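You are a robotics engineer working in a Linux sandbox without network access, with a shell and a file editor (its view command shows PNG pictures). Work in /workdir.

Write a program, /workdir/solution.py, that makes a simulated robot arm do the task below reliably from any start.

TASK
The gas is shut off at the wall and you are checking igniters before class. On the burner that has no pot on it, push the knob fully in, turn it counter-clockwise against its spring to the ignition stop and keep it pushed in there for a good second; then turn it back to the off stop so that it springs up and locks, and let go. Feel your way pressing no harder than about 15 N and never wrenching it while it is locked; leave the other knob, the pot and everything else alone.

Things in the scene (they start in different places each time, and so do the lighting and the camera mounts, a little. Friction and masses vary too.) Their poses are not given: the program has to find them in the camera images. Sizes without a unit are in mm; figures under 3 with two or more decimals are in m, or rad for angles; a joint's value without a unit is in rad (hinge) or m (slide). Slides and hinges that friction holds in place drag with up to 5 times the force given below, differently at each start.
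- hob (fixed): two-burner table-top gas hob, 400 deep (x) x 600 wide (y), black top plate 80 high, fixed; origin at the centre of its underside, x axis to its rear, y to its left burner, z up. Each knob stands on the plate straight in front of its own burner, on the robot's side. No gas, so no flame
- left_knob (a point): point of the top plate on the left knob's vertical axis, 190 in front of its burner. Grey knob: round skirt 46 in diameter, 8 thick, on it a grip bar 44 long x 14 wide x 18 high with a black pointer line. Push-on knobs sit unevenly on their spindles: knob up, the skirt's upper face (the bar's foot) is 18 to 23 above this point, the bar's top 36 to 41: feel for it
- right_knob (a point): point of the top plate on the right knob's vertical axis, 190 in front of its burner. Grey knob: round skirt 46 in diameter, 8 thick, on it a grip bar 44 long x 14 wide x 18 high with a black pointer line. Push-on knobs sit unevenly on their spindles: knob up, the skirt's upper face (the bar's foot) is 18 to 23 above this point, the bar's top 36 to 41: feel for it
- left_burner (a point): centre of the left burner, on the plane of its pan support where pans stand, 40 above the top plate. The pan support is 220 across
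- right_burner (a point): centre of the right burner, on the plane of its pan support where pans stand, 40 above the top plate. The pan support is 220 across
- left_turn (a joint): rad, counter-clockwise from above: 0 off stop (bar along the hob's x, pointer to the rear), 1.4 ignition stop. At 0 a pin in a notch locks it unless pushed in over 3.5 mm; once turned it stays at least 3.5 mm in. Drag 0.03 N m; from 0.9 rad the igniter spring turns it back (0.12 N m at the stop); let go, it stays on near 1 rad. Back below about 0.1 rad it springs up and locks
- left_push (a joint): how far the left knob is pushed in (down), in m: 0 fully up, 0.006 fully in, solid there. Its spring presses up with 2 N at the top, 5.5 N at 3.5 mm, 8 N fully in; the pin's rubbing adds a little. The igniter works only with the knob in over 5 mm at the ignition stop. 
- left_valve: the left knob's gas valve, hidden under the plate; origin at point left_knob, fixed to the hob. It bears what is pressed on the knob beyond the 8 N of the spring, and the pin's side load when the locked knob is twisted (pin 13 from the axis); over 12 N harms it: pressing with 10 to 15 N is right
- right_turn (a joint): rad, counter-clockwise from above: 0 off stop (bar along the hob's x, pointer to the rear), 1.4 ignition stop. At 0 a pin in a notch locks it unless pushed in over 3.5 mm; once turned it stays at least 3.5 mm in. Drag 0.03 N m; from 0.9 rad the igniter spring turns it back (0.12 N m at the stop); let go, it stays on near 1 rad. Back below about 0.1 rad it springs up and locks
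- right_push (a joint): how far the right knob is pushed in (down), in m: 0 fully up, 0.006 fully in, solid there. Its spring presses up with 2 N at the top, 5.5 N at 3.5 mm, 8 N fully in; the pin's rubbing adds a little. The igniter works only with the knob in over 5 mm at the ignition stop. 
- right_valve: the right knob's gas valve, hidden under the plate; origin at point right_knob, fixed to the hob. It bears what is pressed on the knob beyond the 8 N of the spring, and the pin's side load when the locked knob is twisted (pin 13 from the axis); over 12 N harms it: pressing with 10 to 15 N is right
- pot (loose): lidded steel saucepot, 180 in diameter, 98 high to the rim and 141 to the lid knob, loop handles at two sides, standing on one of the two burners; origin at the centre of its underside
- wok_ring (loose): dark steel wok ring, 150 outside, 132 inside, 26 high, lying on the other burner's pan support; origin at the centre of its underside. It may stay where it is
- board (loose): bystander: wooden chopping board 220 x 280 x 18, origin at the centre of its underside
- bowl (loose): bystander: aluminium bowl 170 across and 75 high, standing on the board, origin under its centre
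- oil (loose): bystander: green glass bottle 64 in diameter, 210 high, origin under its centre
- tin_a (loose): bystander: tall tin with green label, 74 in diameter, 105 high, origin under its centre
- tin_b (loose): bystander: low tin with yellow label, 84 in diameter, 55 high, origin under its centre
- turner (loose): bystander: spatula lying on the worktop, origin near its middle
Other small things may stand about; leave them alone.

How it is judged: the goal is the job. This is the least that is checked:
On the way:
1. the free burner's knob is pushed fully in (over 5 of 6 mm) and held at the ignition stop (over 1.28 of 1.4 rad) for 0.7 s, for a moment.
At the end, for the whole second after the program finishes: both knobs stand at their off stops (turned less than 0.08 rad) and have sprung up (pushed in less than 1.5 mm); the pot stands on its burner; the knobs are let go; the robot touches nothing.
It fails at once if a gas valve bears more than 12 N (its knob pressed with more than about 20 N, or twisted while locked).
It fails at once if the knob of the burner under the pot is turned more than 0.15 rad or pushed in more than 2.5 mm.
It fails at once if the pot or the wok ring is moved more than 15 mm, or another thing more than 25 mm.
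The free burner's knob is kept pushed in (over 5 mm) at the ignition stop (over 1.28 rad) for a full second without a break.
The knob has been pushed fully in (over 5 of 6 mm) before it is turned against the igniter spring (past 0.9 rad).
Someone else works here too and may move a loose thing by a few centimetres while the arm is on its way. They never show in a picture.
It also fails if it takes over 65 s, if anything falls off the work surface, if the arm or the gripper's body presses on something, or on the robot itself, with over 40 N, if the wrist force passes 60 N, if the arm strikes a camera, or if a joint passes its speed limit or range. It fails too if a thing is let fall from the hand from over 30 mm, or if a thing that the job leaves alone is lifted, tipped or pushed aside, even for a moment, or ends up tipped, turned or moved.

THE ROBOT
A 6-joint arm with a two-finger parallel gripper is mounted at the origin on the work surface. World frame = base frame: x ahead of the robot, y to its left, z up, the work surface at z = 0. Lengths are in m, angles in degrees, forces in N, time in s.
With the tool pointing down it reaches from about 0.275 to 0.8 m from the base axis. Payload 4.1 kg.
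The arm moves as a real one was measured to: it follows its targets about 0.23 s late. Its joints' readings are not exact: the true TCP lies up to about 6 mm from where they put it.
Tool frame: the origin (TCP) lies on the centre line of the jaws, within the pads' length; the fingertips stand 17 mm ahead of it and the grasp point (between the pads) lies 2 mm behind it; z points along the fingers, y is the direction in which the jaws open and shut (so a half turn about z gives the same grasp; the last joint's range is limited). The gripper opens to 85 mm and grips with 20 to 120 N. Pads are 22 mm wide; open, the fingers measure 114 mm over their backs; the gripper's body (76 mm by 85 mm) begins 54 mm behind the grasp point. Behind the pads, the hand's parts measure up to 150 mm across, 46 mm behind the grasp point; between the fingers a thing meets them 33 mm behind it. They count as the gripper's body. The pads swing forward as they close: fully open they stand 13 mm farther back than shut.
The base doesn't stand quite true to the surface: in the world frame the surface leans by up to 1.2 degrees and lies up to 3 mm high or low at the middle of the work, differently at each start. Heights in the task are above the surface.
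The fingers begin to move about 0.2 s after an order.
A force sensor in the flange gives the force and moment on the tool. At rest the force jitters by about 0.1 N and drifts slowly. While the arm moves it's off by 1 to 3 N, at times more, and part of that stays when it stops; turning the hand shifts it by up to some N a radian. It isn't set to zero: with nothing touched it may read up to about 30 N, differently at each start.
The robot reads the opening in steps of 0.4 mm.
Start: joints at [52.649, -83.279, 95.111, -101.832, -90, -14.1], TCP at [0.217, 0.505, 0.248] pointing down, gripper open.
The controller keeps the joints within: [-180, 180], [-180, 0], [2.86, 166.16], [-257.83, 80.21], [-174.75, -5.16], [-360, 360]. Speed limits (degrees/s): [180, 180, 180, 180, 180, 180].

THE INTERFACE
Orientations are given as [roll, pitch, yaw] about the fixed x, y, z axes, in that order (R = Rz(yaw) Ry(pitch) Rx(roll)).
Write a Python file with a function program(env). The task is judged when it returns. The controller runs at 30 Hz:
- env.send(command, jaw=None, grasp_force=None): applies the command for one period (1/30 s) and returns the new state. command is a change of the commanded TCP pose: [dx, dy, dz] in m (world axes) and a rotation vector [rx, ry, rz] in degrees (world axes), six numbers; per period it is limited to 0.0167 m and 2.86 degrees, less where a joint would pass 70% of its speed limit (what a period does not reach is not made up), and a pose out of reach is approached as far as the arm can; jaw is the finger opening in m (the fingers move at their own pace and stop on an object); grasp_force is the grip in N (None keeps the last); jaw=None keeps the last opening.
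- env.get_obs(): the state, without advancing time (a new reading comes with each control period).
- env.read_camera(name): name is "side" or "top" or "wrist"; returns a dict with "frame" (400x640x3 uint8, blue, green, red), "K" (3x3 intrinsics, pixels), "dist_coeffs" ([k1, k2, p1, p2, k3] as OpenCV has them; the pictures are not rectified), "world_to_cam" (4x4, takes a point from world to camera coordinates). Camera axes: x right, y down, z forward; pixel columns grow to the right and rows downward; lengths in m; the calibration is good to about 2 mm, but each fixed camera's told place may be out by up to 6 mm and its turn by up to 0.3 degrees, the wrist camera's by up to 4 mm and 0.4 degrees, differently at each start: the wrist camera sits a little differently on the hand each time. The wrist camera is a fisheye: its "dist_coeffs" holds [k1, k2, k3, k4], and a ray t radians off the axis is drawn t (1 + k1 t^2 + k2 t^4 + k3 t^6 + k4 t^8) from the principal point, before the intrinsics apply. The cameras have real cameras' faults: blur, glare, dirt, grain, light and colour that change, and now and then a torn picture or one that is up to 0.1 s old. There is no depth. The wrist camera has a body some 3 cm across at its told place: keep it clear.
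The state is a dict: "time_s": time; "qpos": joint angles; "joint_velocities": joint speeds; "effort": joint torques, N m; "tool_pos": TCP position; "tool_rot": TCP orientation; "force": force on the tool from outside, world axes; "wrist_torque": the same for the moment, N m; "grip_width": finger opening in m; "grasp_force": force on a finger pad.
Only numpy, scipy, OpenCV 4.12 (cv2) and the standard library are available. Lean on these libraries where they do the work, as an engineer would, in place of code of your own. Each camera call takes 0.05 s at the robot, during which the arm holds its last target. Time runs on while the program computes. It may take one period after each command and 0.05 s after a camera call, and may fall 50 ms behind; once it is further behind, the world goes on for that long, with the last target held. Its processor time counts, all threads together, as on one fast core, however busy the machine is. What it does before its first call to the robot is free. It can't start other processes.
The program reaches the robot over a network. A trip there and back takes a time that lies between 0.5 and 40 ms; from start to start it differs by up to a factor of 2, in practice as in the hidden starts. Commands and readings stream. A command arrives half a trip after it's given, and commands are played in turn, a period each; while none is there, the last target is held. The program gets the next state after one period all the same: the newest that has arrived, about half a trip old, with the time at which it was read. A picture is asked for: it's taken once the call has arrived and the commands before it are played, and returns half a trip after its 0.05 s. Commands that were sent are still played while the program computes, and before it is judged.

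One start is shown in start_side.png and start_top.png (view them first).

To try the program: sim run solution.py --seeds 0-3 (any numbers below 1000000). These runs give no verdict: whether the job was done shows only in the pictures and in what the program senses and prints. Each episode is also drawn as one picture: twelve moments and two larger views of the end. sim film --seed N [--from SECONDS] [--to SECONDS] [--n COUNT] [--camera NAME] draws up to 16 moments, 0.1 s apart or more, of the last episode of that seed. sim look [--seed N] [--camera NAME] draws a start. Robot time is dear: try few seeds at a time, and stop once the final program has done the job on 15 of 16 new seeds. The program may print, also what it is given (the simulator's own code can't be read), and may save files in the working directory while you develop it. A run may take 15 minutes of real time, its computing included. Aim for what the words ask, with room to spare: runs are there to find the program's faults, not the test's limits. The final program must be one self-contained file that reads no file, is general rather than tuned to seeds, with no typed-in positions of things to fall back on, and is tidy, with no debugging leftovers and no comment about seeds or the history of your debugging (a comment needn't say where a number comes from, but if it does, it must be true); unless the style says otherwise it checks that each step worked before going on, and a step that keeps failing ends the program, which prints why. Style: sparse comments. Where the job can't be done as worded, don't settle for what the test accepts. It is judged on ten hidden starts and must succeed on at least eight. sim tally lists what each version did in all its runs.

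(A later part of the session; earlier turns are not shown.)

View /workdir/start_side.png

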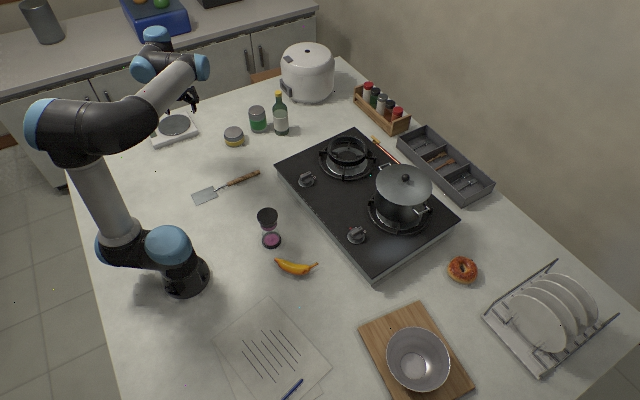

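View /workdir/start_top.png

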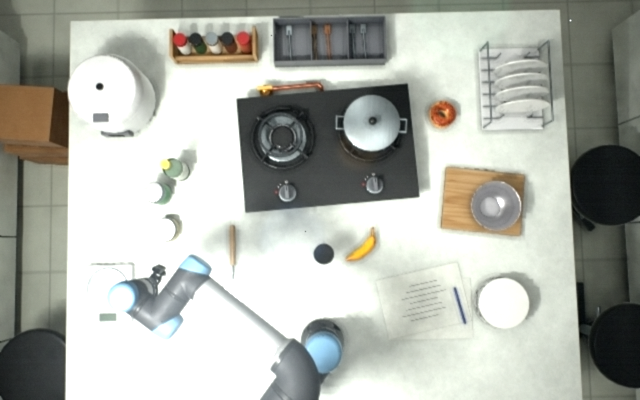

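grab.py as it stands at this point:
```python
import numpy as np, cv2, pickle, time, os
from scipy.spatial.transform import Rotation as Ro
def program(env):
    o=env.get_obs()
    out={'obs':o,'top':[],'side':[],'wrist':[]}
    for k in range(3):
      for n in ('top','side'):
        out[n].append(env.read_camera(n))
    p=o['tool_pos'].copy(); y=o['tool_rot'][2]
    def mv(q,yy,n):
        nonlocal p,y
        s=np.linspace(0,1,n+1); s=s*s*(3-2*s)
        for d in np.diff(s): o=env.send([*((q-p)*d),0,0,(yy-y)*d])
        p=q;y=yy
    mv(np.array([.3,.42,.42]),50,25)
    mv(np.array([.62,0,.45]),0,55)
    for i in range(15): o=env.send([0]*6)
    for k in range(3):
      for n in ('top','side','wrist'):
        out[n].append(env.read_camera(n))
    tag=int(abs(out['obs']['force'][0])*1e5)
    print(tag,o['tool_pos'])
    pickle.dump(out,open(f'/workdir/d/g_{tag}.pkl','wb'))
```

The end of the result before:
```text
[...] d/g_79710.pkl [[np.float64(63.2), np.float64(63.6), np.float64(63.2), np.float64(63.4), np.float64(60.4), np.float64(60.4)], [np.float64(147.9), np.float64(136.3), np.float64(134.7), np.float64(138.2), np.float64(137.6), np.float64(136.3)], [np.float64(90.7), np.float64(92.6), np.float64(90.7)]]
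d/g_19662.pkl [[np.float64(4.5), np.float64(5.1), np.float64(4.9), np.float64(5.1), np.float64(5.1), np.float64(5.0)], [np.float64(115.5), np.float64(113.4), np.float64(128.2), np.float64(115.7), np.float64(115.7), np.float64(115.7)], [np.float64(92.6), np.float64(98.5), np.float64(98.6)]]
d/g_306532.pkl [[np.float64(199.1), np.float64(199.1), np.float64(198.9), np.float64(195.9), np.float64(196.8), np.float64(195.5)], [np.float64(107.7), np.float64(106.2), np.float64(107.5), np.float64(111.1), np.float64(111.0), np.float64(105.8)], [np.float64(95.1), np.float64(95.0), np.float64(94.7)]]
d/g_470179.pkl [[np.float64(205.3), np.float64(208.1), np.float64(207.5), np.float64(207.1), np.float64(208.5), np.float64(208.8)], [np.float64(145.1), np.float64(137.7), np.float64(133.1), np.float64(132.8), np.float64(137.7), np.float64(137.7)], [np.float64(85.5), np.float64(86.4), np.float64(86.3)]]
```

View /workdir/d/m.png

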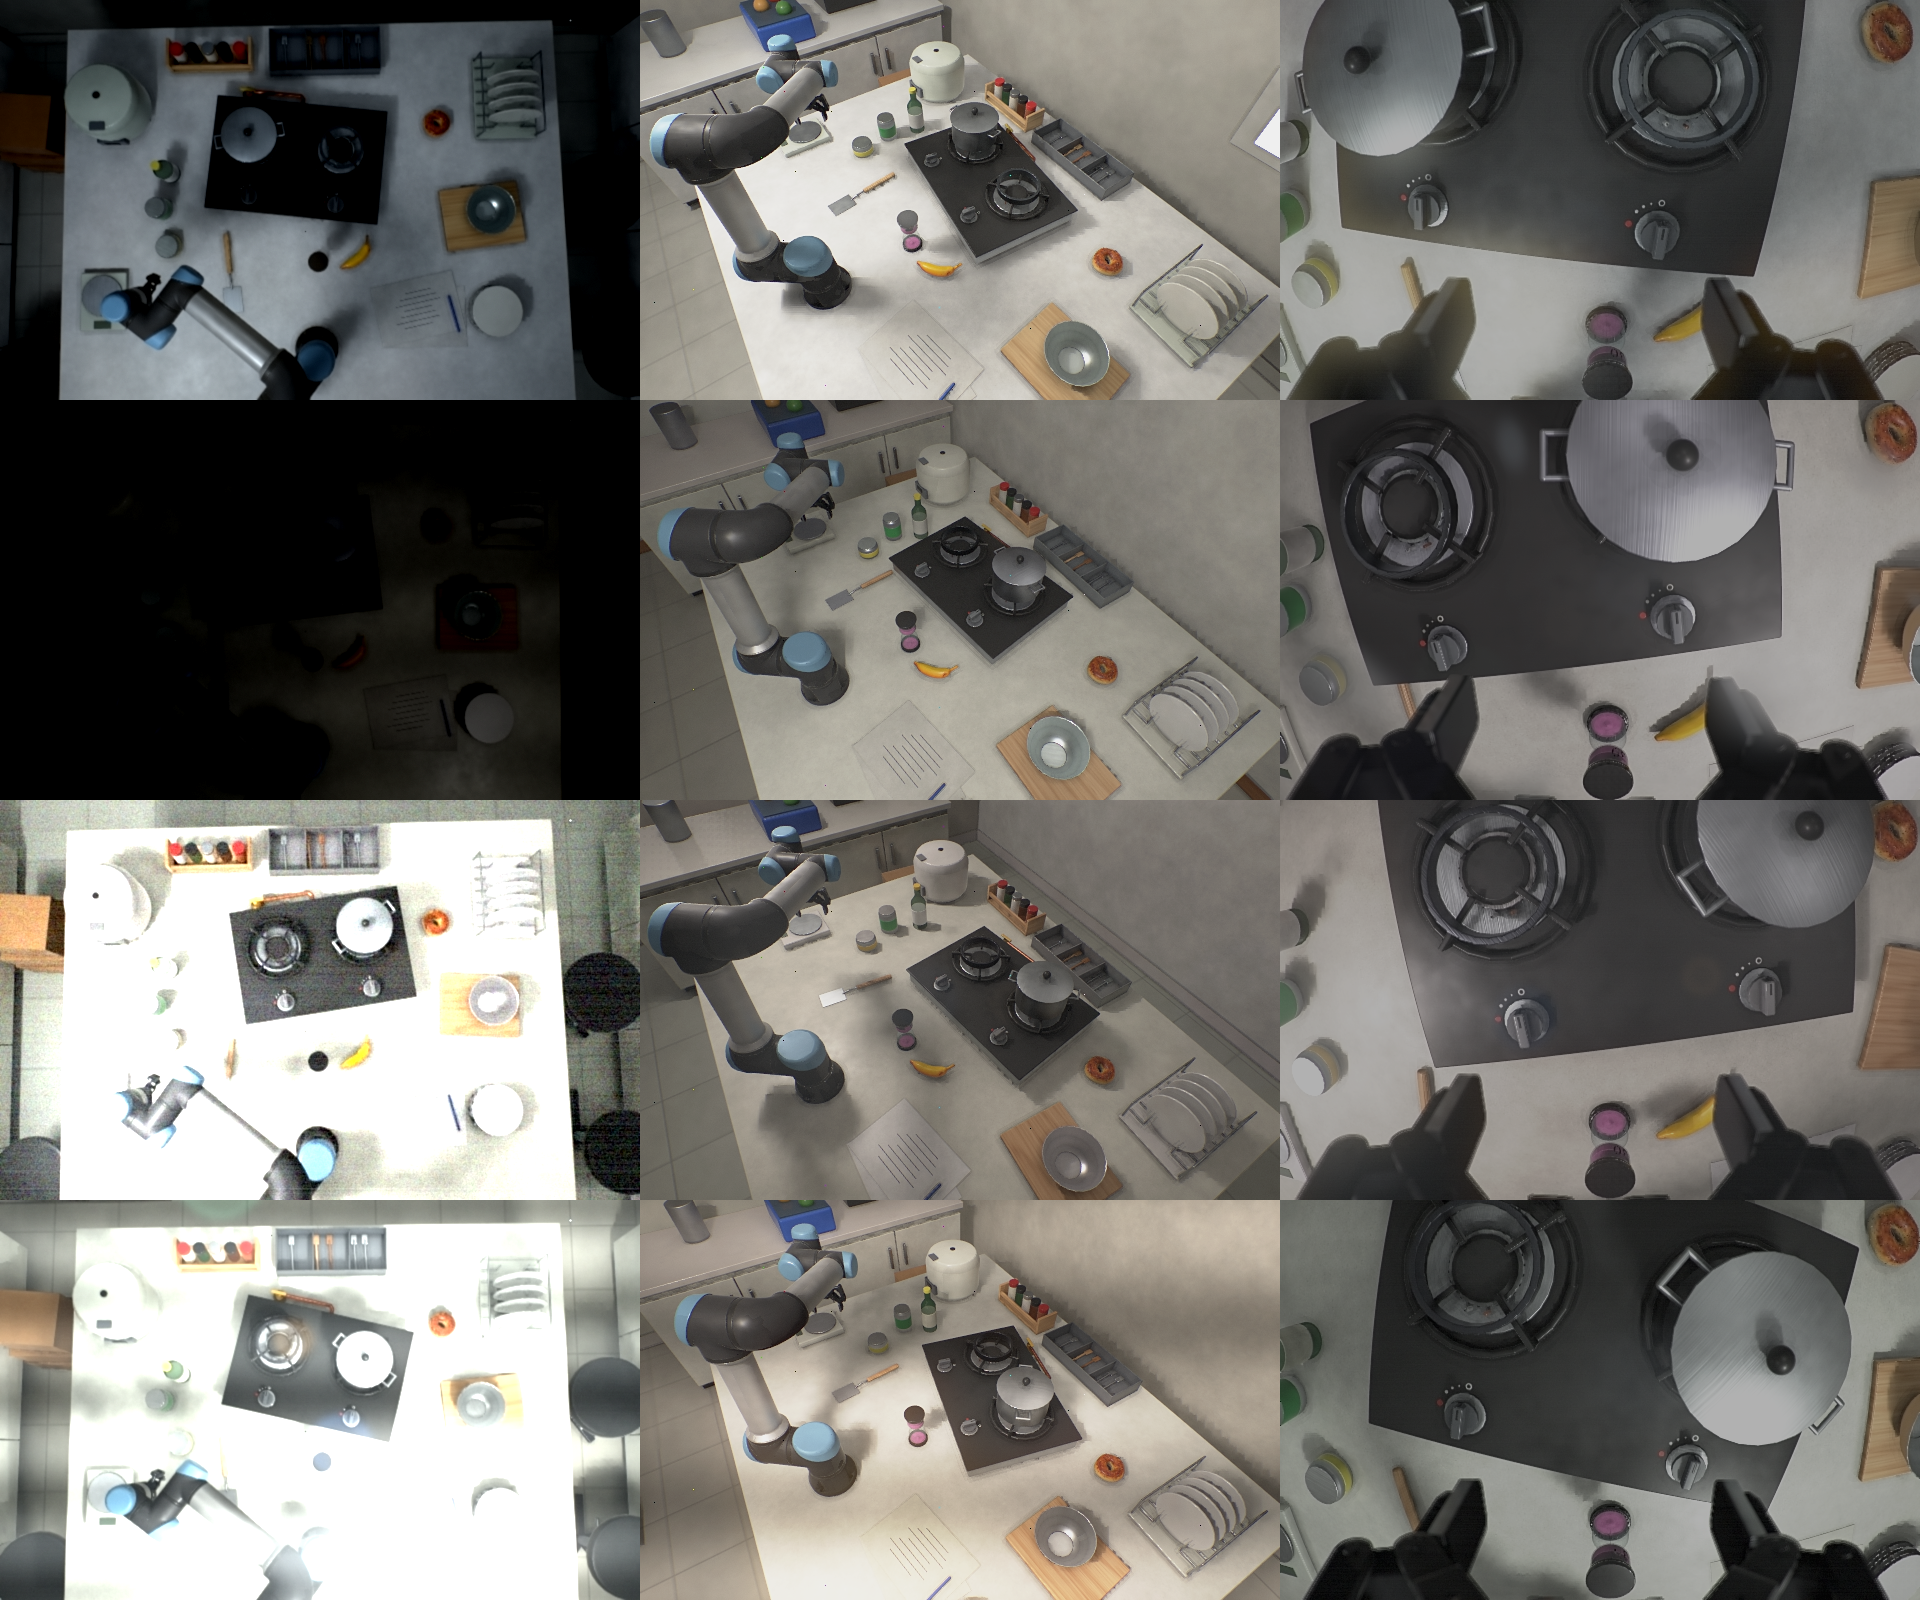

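```bash
cd /workdir; cat > vis.py <<'E'
import numpy as np, cv2
from scipy import optimize, ndimage
PLATE=0.08
HALF=np.array([0.2,0.3])
def rot2(a):
    return np.array([[np.cos(a),-np.sin(a)],[np.sin(a),np.cos(a)]])
def project(view, pts):
    T,K,d=view["world_to_cam"],view["K"],np.ravel(view["dist_coeffs"])
    c=pts@T[:3,:3].T+T[:3,3]
    x,y=c[...,0]/c[...,2],c[...,1]/c[...,2]
    r2=x*x+y*y
    if len(d)==4:
        r=np.sqrt(r2)+1e-9; t=np.arctan(r)
        s=t*np.polyval([*d[::-1],1],t*t)/r
        u,v=x*s,y*s
    else:
        s=np.polyval([d[4],d[1],d[0],1],r2)
        u=x*s+2*d[2]*x*y+d[3]*(r2+2*x*x); v=y*s+d[2]*(r2+2*y*y)+2*d[3]*x*y
    return np.stack([K[0,0]*u+K[0,2],K[1,1]*v+K[1,2]],-1)
def sample(img,view,pts):
    uv=project(view,pts).astype(np.float32)
    return cv2.remap(img,uv,None,cv2.INTER_LINEAR,borderMode=cv2.BORDER_REPLICATE)
def grid(c,half,step,z):
    xs=c[0]+np.arange(-half[0],half[0]+step/2,step); ys=c[1]+np.arange(-half[1],half[1]+step/2,step)
    X,Y=np.meshgrid(xs,ys,indexing='ij')
    return np.stack([X,Y,np.full_like(X,z)],-1)
def logimg(view):
    g=cv2.cvtColor(view["frame"],cv2.COLOR_BGR2GRAY).astype(np.float32)
    return np.log(cv2.GaussianBlur(g,(0,0),0.7)+8)
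def outline():
    t=np.linspace(-.95,.95,40)[:,None]
    P=[];N=[]
    for n in ([1,0],[-1,0],[0,1],[0,-1]):
        n=np.array(n,float); P.append((n+t*np.abs(n[::-1]))*HALF); N.append(np.tile(n,(len(t),1)))
    return np.vstack(P),np.vstack(N)
def find_hob(views):
    step=0.008
    G=grid((0.55,0),(0.6,0.7),step,PLATE)
    gx=gy=0
    for v in views:
        L=cv2.GaussianBlur(sample(cv2.GaussianBlur(logimg(v),(0,0),.8),v,G),(0,0),.8)
        a,b=np.gradient(L); m=np.hypot(a,b)+0.06
        gx=gx+a/m; gy=gy+b/m
    P,N=outline(); best=[]
    for yaw in np.radians(np.arange(-45,46,1.5)):
        p,n=P@rot2(yaw).T,N@rot2(yaw).T
        k=np.zeros((2,95,95),np.float32); ij=np.round(p/step).astype(int)+47
        k[0,ij[:,0],ij[:,1]]=n[:,0]; k[1,ij[:,0],ij[:,1]]=n[:,1]
        s=cv2.matchTemplate(gx,k[0],cv2.TM_CCORR)+cv2.matchTemplate(gy,k[1],cv2.TM_CCORR)
        i,j=np.unravel_index(s.argmax(),s.shape)
        best.append((s[i,j]/len(P),*G[i+47,j+47,:2],yaw))
    return max(best)
E
cat > t1.py <<'E'
from vis import *
import pickle,glob,os,time
rows=[]
for f in sorted(glob.glob('d/g_*.pkl'),key=os.path.getmtime):
    d=pickle.load(open(f,'rb'))
    t=time.process_time();h=find_hob([d['top'][0],d['side'][0]]);print(np.round(h,3),time.process_time()-t,np.round(find_hob([d['top'][0]]),3),np.round(find_hob([d['side'][0]]),3),np.round(find_hob([d['wrist'][0]]),3))
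    G=grid((0,0),(.25,.32),.001,PLATE); G[...,:2]=G[...,:2]@rot2(h[3]).T+h[1:3]
    r=[]
    for n in ('top','side','wrist'):
        im=sample(d[n][0]['frame'],d[n][0],G)[::-1,::-1].copy(); cv2.rectangle(im,(20,50),(620,450),(0,255,0)); r.append(im)
    rows.append(np.hstack(r))
cv2.imwrite('d/m.png',np.vstack(rows))
E
python3 t1.py
```

View /workdir/d/m.png

```text
[ 1.422  0.654  0.052 -0.105] 1.2483073939999998 [ 0.895  0.654  0.068 -0.131] [ 0.653  0.654  0.044 -0.131] [ 0.434  0.654  0.06  -0.105]
[1.133 0.638 0.068 0.157] 0.8992687650000004 [0.385 0.638 0.068 0.157] [0.752 0.638 0.06  0.157] [0.572 0.638 0.076 0.131]
[ 1.412  0.67  -0.036  0.131] 0.9108005860000006 [ 0.815  0.678 -0.036  0.131] [ 0.711  0.662 -0.036  0.131] [ 0.424  0.678 -0.036  0.157]
[ 1.456  0.622 -0.004 -0.236] 1.2174804909999999 [ 0.728  0.622  0.004 -0.236] [ 0.759  0.63  -0.004 -0.236] [ 0.496  0.622 -0.004 -0.236]
```

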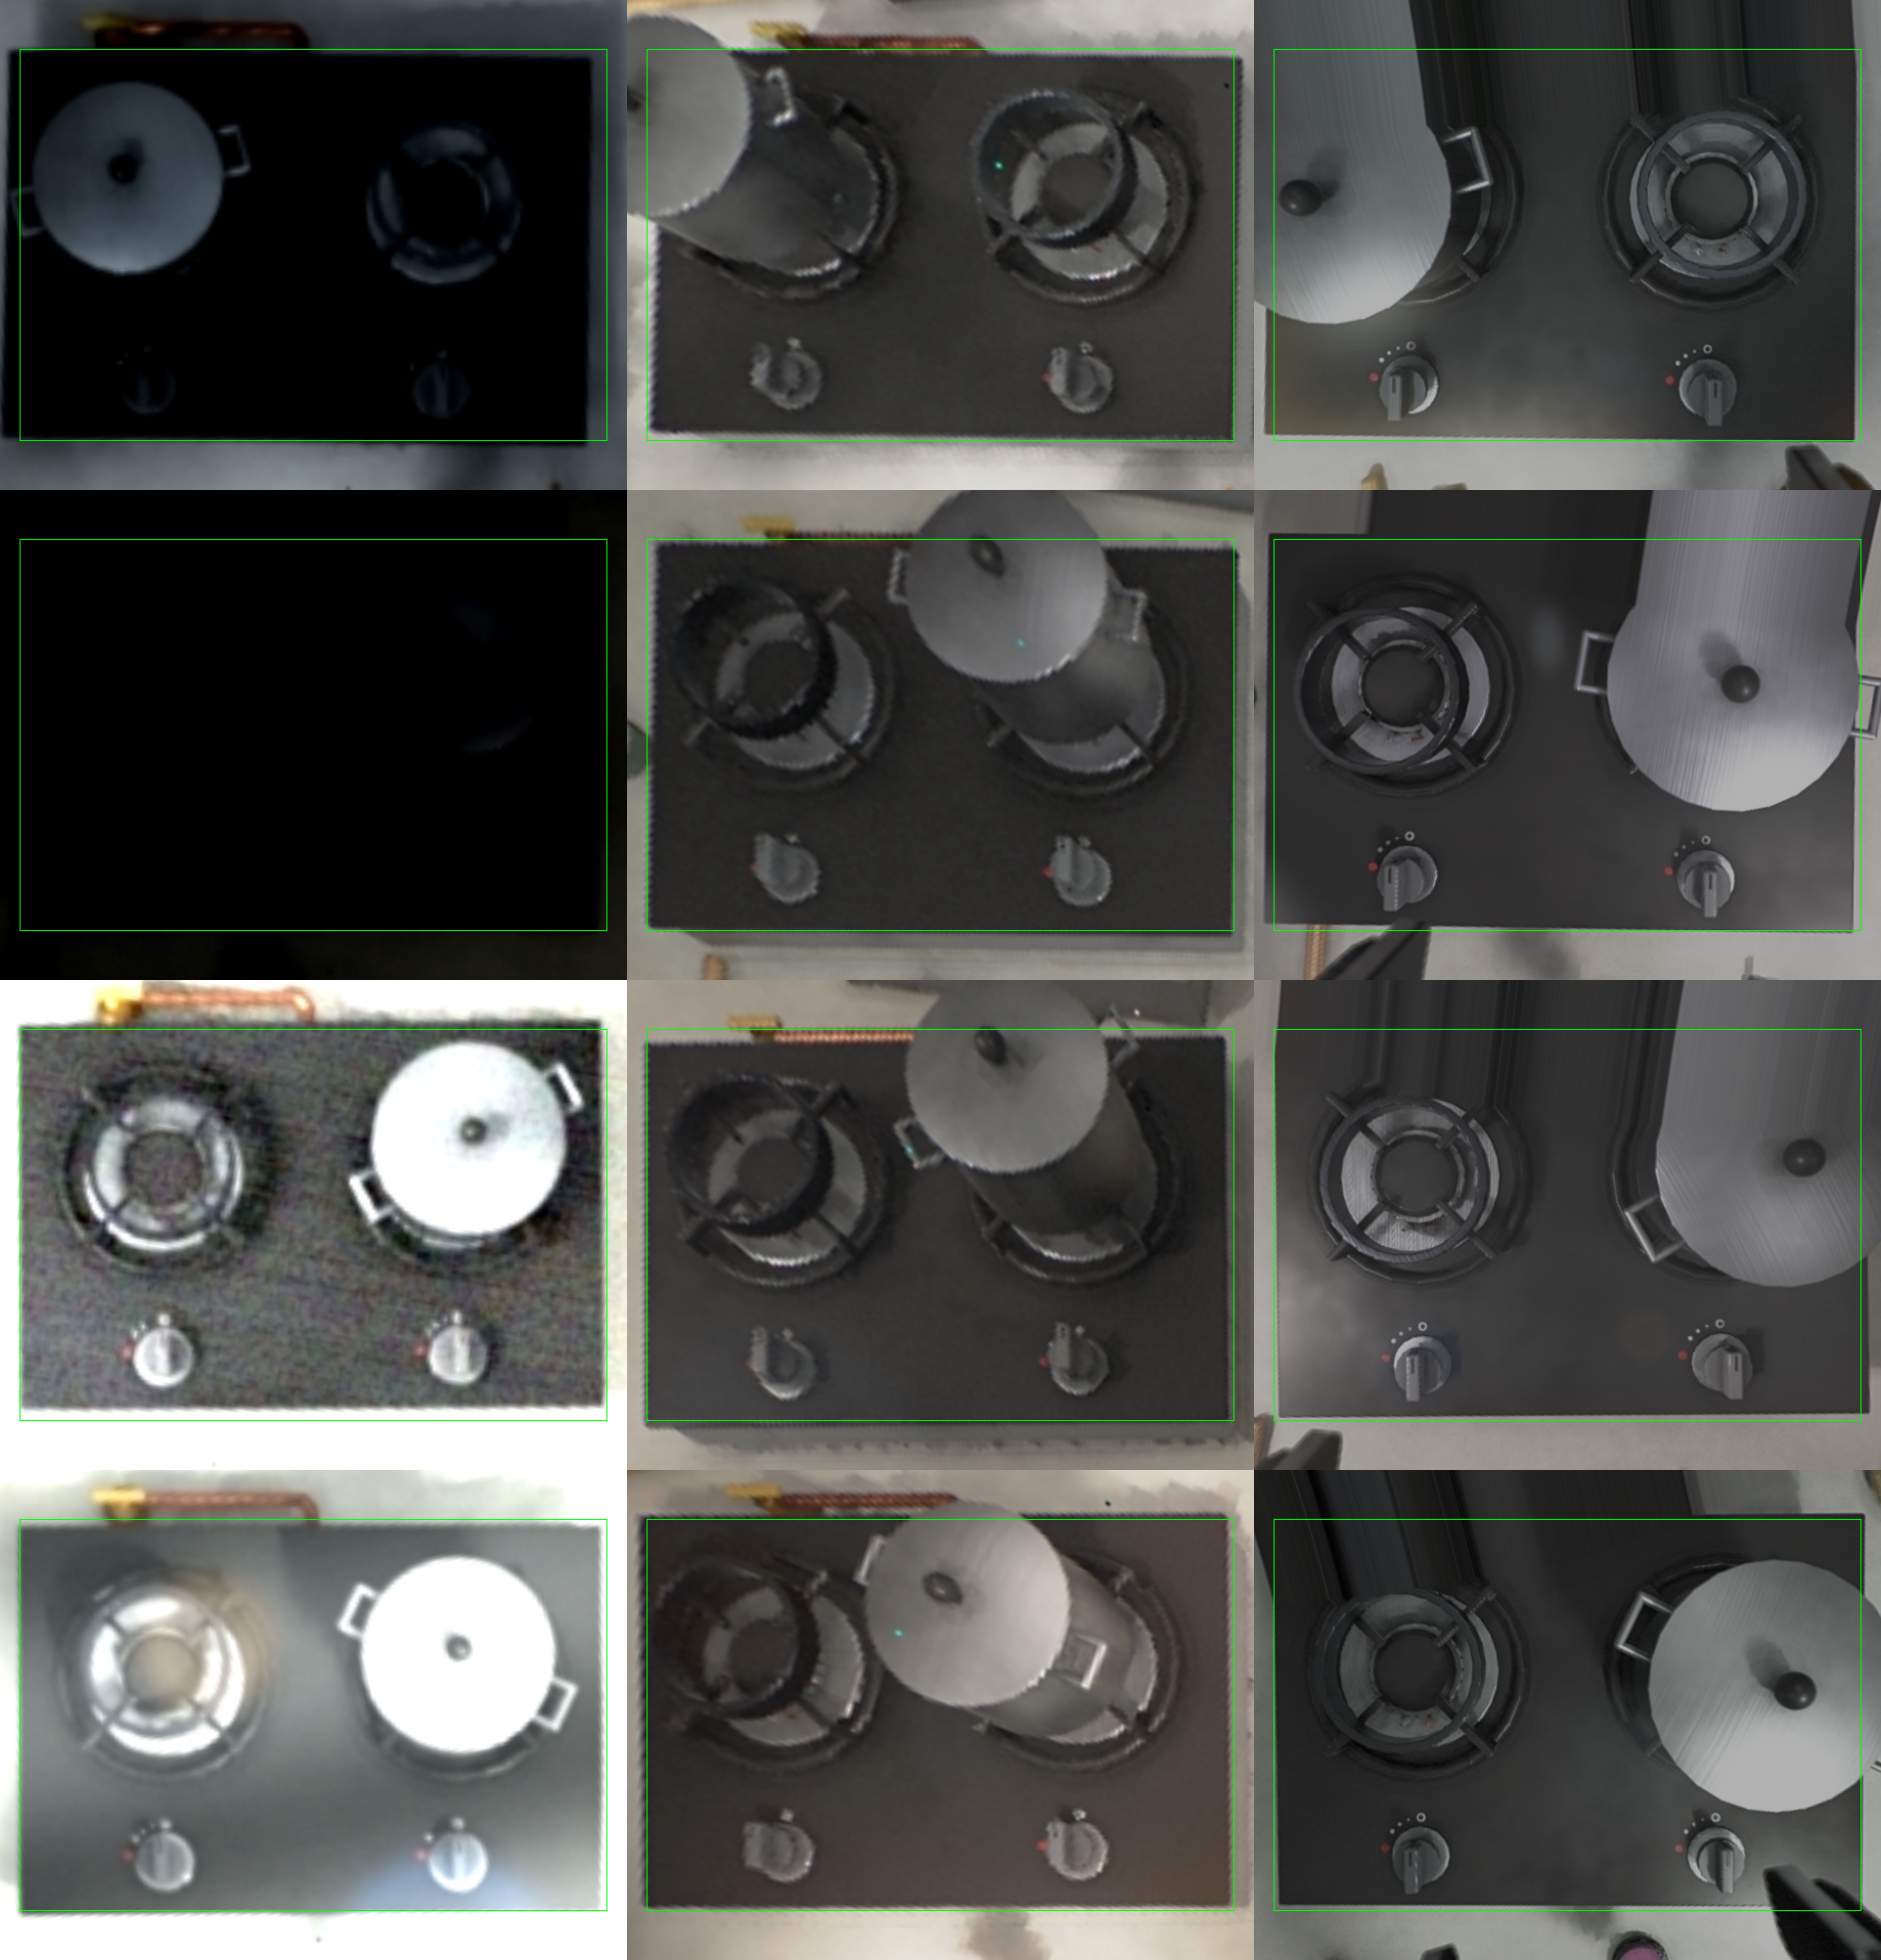

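```bash
cd /workdir; cat >> vis.py <<'E'
def on_hob(hob,xy,z):
    p=np.asarray(xy)@rot2(hob[2]).T+hob[:2]
    return np.concatenate([p,np.broadcast_to(z,p.shape[:-1])[...,None]],-1)
def in_frame(view,pts):
    uv=project(view,pts); h,w=view["frame"].shape[:2]
    return ((uv>2)&(uv<(w-3,h-3))).all(-1)
def refine_hob(view,hob):
    L=logimg(view); P,N=outline(); hob=np.array(hob)
    for reach in (0.02,0.008):
        s=np.arange(-reach,reach,0.0005)
        pts=on_hob(hob,P[:,None]+s[:,None]*N[:,None],PLATE)
        g=ndimage.gaussian_filter1d(sample(np.exp(L),view,pts),2,axis=1,order=1)
        k=g.argmax(1); ok=in_frame(view,pts).all(1)&(g.max(1)>1.0)&(k>0)&(k<len(s)-1)
        E=pts[np.arange(len(P)),k,:2][ok]
        def res(x):
            q=(E-x[:2])@rot2(x[2])
            return (q*N[ok]).sum(1)-x[3]*(np.abs(N[ok])@HALF)
        r=optimize.least_squares(res,[*hob,1],loss='cauchy',f_scale=0.0015,x_scale=0.01)
        hob=r.x[:3]
    return hob,r.x[3],(np.abs(r.fun)<0.002).sum()
def lid_score(view,hob,side):
    a=np.linspace(0,2*np.pi,36,endpoint=False); r=np.linspace(0.01,0.06,8)
    xy=np.array([0.05,0.15*side])+r[:,None,None]*np.stack([np.cos(a),np.sin(a)],-1)
    return np.median(sample(logimg(view),view,on_hob(hob,xy,0.225)))
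E
cat > t1.py <<'E'
from vis import *
import pickle,glob,os,time
for f in sorted(glob.glob('d/g_*.pkl'),key=os.path.getmtime):
    d=pickle.load(open(f,'rb'))
    h=np.array(find_hob([d['top'][0],d['side'][0]])[1:]);print(h)
    for n in ('top','side','wrist'):
        try:
            t=time.process_time();q,s,k=refine_hob(d[n][0],h); print(n,q[:2].round(4),np.degrees(q[2]).round(2),s.round(3),k,time.process_time()-t,lid_score(d[n][0],h,1)-lid_score(d[n][0],h,-1))
        except Exception as e: print(e)
E
python3 t1.py
cat vis.py > grab.py; cat >> grab.py <<'E'
import pickle
def program(env):
    o=env.get_obs(); log=[]
    out={'obs':o,'top':[env.read_camera('top')],'side':[env.read_camera('side')],'wrist':[],'close':[]}
    h=np.array(find_hob([out['top'][0],out['side'][0]])[1:])
    p=o['tool_pos'].copy(); y=o['tool_rot'][2]
    def mv(q,yy,n,jaw=None):
        nonlocal p,y
        s=np.linspace(0,1,n+1); s=s*s*(3-2*s)
        for d in np.diff(s): log.append(env.send([*((q-p)*d),0,0,(yy-y)*d],jaw=jaw))
        p=q;y=yy
        for i in range(15): log.append(env.send([0]*6))
    mv(np.array([.3,.42,.42]),50,25)
    mv(on_hob(h,[0.03,0],0.5),np.degrees(h[2]),55)
    out['wrist'].append(env.read_camera('wrist'))
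    h=refine_hob(out['wrist'][0],h)[0]
    s=sum(lid_score(out[n][0],h,1)-lid_score(out[n][0],h,-1) for n in ('top','side','wrist'))
    side=-np.sign(s); Y=np.degrees(h[2])
    mv(on_hob(h,[-.14,.15*side],0.33),Y,35)
    k=on_hob(h,[-.14,.15*side],0.165)
    mv(k,Y,35)
    for a in (-40,0,40,80,0):
        mv(k,Y+a,40); out['close'].append((env.read_camera('wrist'),log[-1]))
    mv(k,Y,15,jaw=0.02); out['close'].append((env.read_camera('wrist'),log[-1]))
    out.update(h=h,side_=side,log=log)
    tag=int(abs(out['obs']['force'][0])*1e5)
    print(tag,h,s)
    pickle.dump(out,open(f'/workdir/d/c_{tag}.pkl','wb'))
E
sim run grab.py --seeds 0-2; python3 -c "
import cv2,numpy as np,pickle,glob,os
rows=[]
for f in sorted(glob.glob('d/c_*.pkl'),key=os.path.getmtime):
    d=pickle.load(open(f,'rb'))
    rows.append(np.hstack([d['close'][i][0]['frame'] for i in (0,3,5)]))
cv2.imwrite('d/m.png',np.vstack(rows))"
```

View /workdir/d/m.png

```text
[ 0.654       0.052      -0.10471976]
top [0.6533 0.0688] -6.92 0.996 149 0.046405457000000094 1.9270968
side [0.6544 0.0449] -7.44 0.99 103 0.05228414300000006 0.518558
wrist [0.6578 0.0582] -6.57 1.004 91 0.04490319399999976 0.44281387
[0.638      0.068      0.15707963]
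top [0.6245 0.0411] 7.89 1.0 0 0.035904816000000395 0.0
side [0.6345 0.0643] 8.13 0.993 131 0.046598354999999536 0.19705296
wrist [0.6398 0.0751] 8.18 1.004 108 0.04376131700000041 -0.8410785
[ 0.67       -0.036       0.13089969]
top [ 0.6802 -0.0328] 7.85 0.992 153 0.038909193000000286 -0.9787755
side [ 0.6618 -0.0329] 8.13 0.99 129 0.043568254000000195 -0.49306488
wrist [ 0.6773 -0.0397] 7.94 1.008 93 0.04214138899999931 -0.42145252
[ 0.622      -0.004      -0.23561945]
top [6.193e-01 2.000e-04] -13.24 0.992 150 0.03882120400000044 -0.39921093
side [6.269e-01 3.000e-04] -13.14 1.002 145 0.030380768999999752 -0.45800114
wrist [ 0.6266 -0.0075] -13.61 1.001 89 0.028612714000000317 -0.97680974
seed 0: ran (19.37 s, 0.23 s of it while the program computed)
  peaks (forces smoothed over 0.04 s; joint_speed as a share of its limit): {'wrist_N': 1.39, 'joint_speed': 0.58}
  printed:
    324796 [ 0.65775362 -0.03553493 -0.23350186] 2.2691228
seed 1: ran (19.44 s, 0.34 s of it while the program computed)
  peaks (forces smoothed over 0.04 s; joint_speed as a share of its limit): {'wrist_N': 1.3, 'joint_speed': 0.58}
  printed:
    79710 [ 0.65823452  0.05821933 -0.11402276] 3.0472732
seed 2: ran (19.45 s, 0.26 s of it while the program computed)
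  peaks (forces smoothed over 0.04 s; joint_speed as a share of its limit): {'wrist_N': 1.29, 'joint_speed': 0.54}
  printed:
    24562 [ 0.63413683 -0.03514666 -0.20075638] 4.034213
seed 0 drawn, picture: /workdir/pics/film_8_0.png
seed 1 drawn, picture: /workdir/pics/film_8_1.png
seed 2 drawn, picture: /workdir/pics/film_8_2.png
3 run
```

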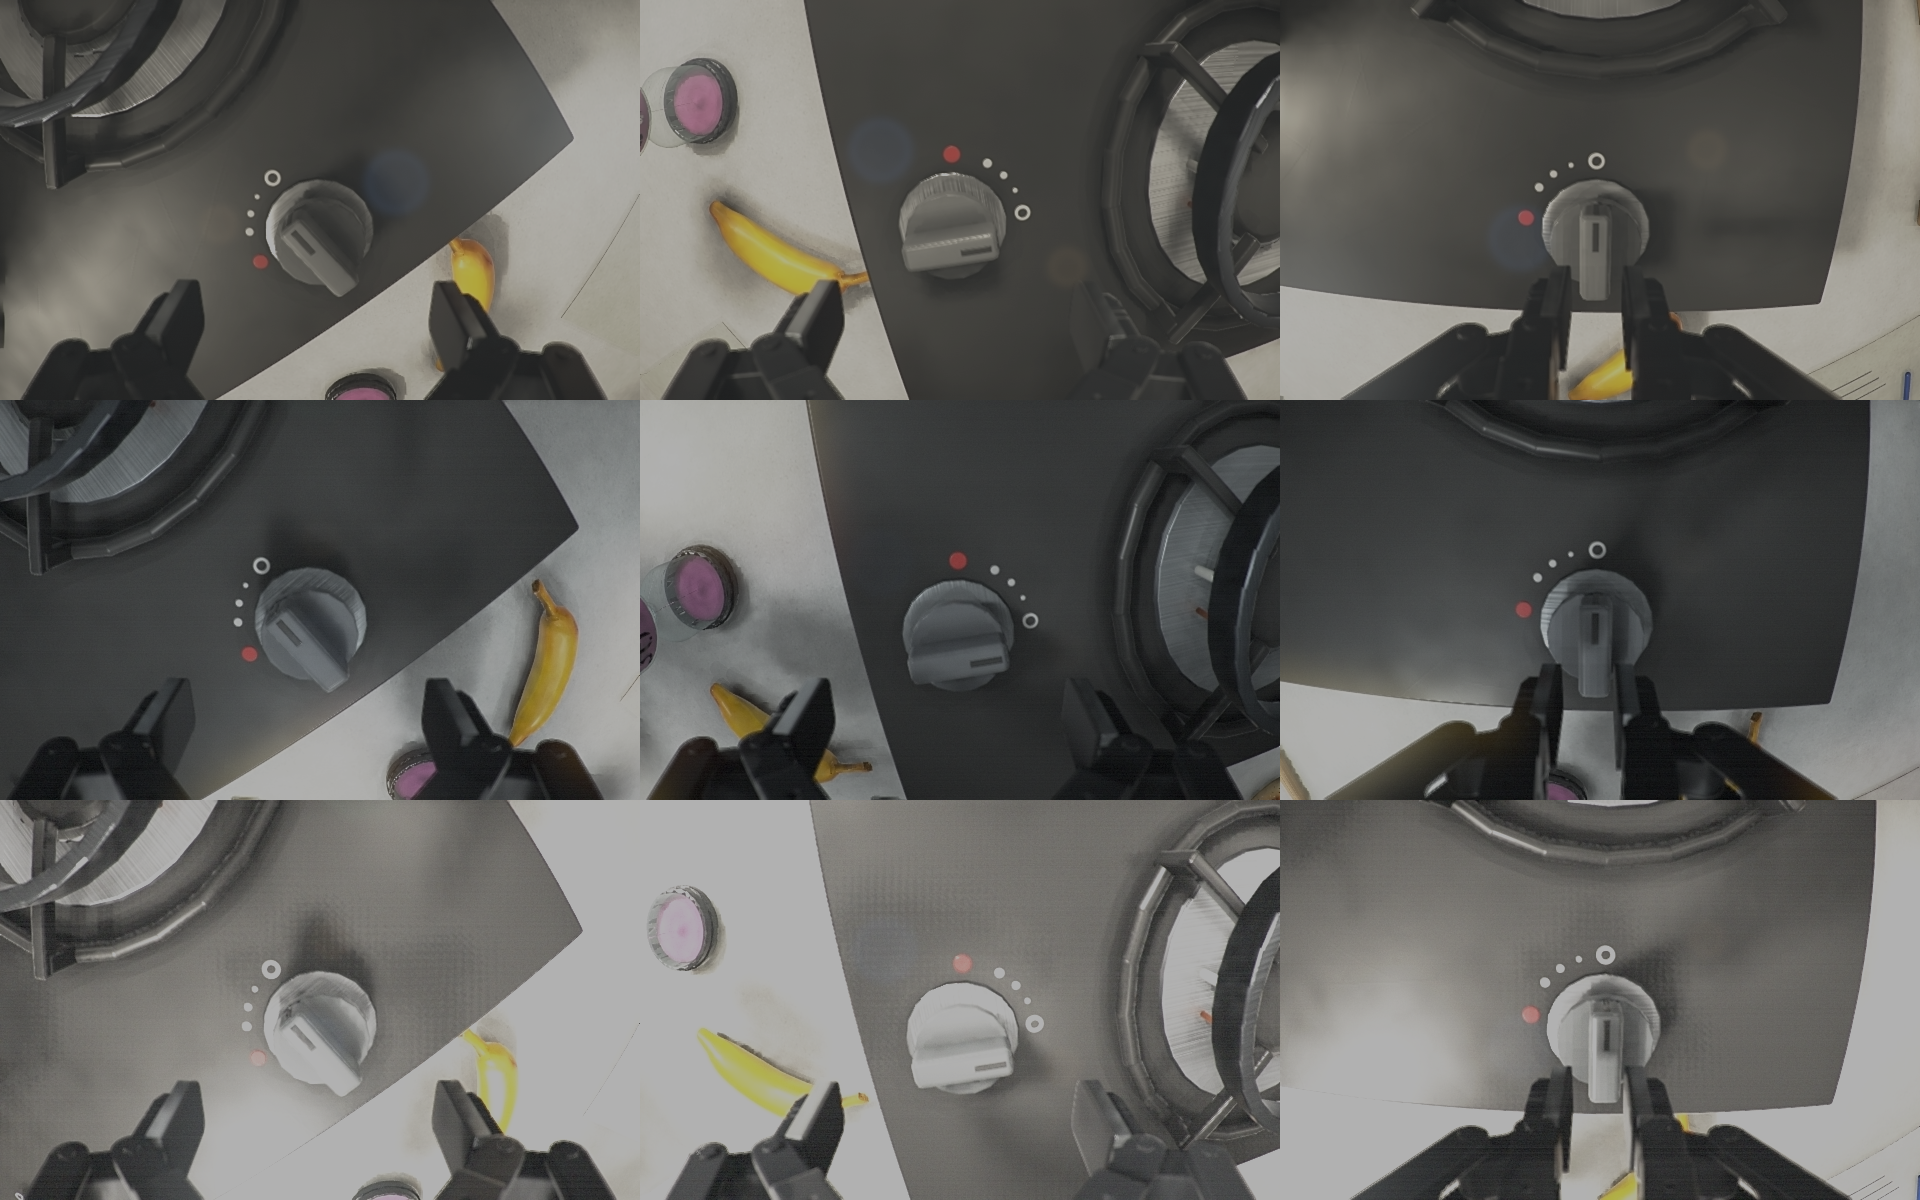

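```bash
cd /workdir; cat > t2.py <<'E'
from vis import *
import pickle,glob,os,time
rows=[]
np.set_printoptions(precision=3,suppress=True,linewidth=200)
for f in sorted(glob.glob('d/c_*.pkl'),key=os.path.getmtime):
    d=pickle.load(open(f,'rb')); h=d['h']
    G=grid((-.14,.15*d['side_']),(.05,.05),.00025,PLATE); G=on_hob(h,G[...,:2],PLATE)
    r=[]
    for v,o in d['close'][:4]:
        im=sample(v['frame'],v,G)[::-1,::-1].copy(); cv2.circle(im,(200,200),2,(0,255,0)); r.append(im)
    for v,o in d['close']:
        print(o['tool_pos']*1000,o['tool_rot'],o['force'],o['wrist_torque'],o['grip_width'])
    rows.append(np.hstack(r))
cv2.imwrite('d/m.png',np.vstack(rows))
E
python3 t2.py; python3 -c "import matplotlib; print(matplotlib.__version__)"
```

View /workdir/d/m.png

```text
[ 467.056 -154.209  165.019] [-179.999    0.     -51.41 ] [-4.698 -2.909 -8.437] [ 0.073 -0.15  -0.008] 0.08532000000000001
[ 467.047 -154.225  165.012] [179.998  -0.    -11.593] [-3.402 -3.705 -8.264] [ 0.128 -0.061 -0.039] 0.08532000000000001
[ 467.044 -154.218  165.024] [-180.      -0.001   28.405] [-1.356 -3.59  -8.321] [ 0.118  0.042 -0.054] 0.08532000000000001
[ 467.053 -154.207  165.016] [179.999  -0.001  68.405] [-0.454 -1.905 -8.157] [ 0.049  0.125 -0.039] 0.08532000000000001
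[ 467.049 -154.215  165.016] [-180.      -0.001  -10.557] [-3.283 -4.037 -8.393] [ 0.13  -0.063 -0.04 ] 0.08532000000000001
[ 467.059 -154.211  165.026] [-180.      -0.002  -10.74 ] [-3.591 -3.697 -8.68 ] [ 0.14  -0.049 -0.032] 0.020145
[496.542 -73.312 160.932] [-179.977   -0.218  -46.159] [-10.932  -1.857  -2.032] [-0.001  0.079 -0.165] 0.08532000000000001
[496.545 -73.303 160.941] [-179.975   -0.217   -6.332] [-7.796 -5.967 -2.443] [-0.037  0.082 -0.15 ] 0.08532000000000001
[496.541 -73.313 160.94 ] [-179.977   -0.216   33.669] [-3.014 -7.308 -2.254] [-0.067  0.064 -0.109] 0.08532000000000001
[496.557 -73.299 160.956] [-179.978   -0.219   73.671] [ 1.495 -5.367 -2.192] [-0.093  0.014 -0.076] 0.08532000000000001
[496.547 -73.297 160.937] [-179.976   -0.219   -5.311] [-8.097 -5.933 -2.337] [-0.053  0.077 -0.139] 0.08532000000000001
[496.542 -73.298 160.933] [-179.975   -0.216   -5.483] [-8.086 -5.652 -2.183] [-0.041  0.081 -0.13 ] 0.020145
[ 482.057 -146.889  161.445] [-179.977   -0.188  -53.004] [  9.389 -12.374  -9.467] [-0.465 -0.232 -0.155] 0.08532000000000001
[ 482.054 -146.902  161.471] [-179.974   -0.189  -13.191] [ 11.97   -4.982 -10.077] [-0.27  -0.354 -0.133] 0.08532000000000001
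[ 482.056 -146.899  161.458] [-179.975   -0.19    26.809] [10.015  2.132 -9.711] [-0.054 -0.353 -0.118] 0.08532000000000001
[ 482.073 -146.891  161.461] [-179.976   -0.19    66.811] [ 2.969  6.036 -9.609] [ 0.112 -0.171 -0.069] 0.08532000000000001
[ 482.057 -146.886  161.457] [-179.974   -0.188  -12.15 ] [12.39  -4.958 -9.86 ] [-0.285 -0.375 -0.123] 0.08532000000000001
[ 482.059 -146.915  161.473] [-179.976   -0.191  -12.336] [12.349 -5.025 -9.761] [-0.279 -0.353 -0.134] 0.020145
Traceback (most recent call last):
  File "<string>", line 1, in <module>
    import matplotlib; print(matplotlib.__version__)
    ^^^^^^^^^^^^^^^^^
ModuleNotFoundError: No module named 'matplotlib'
```

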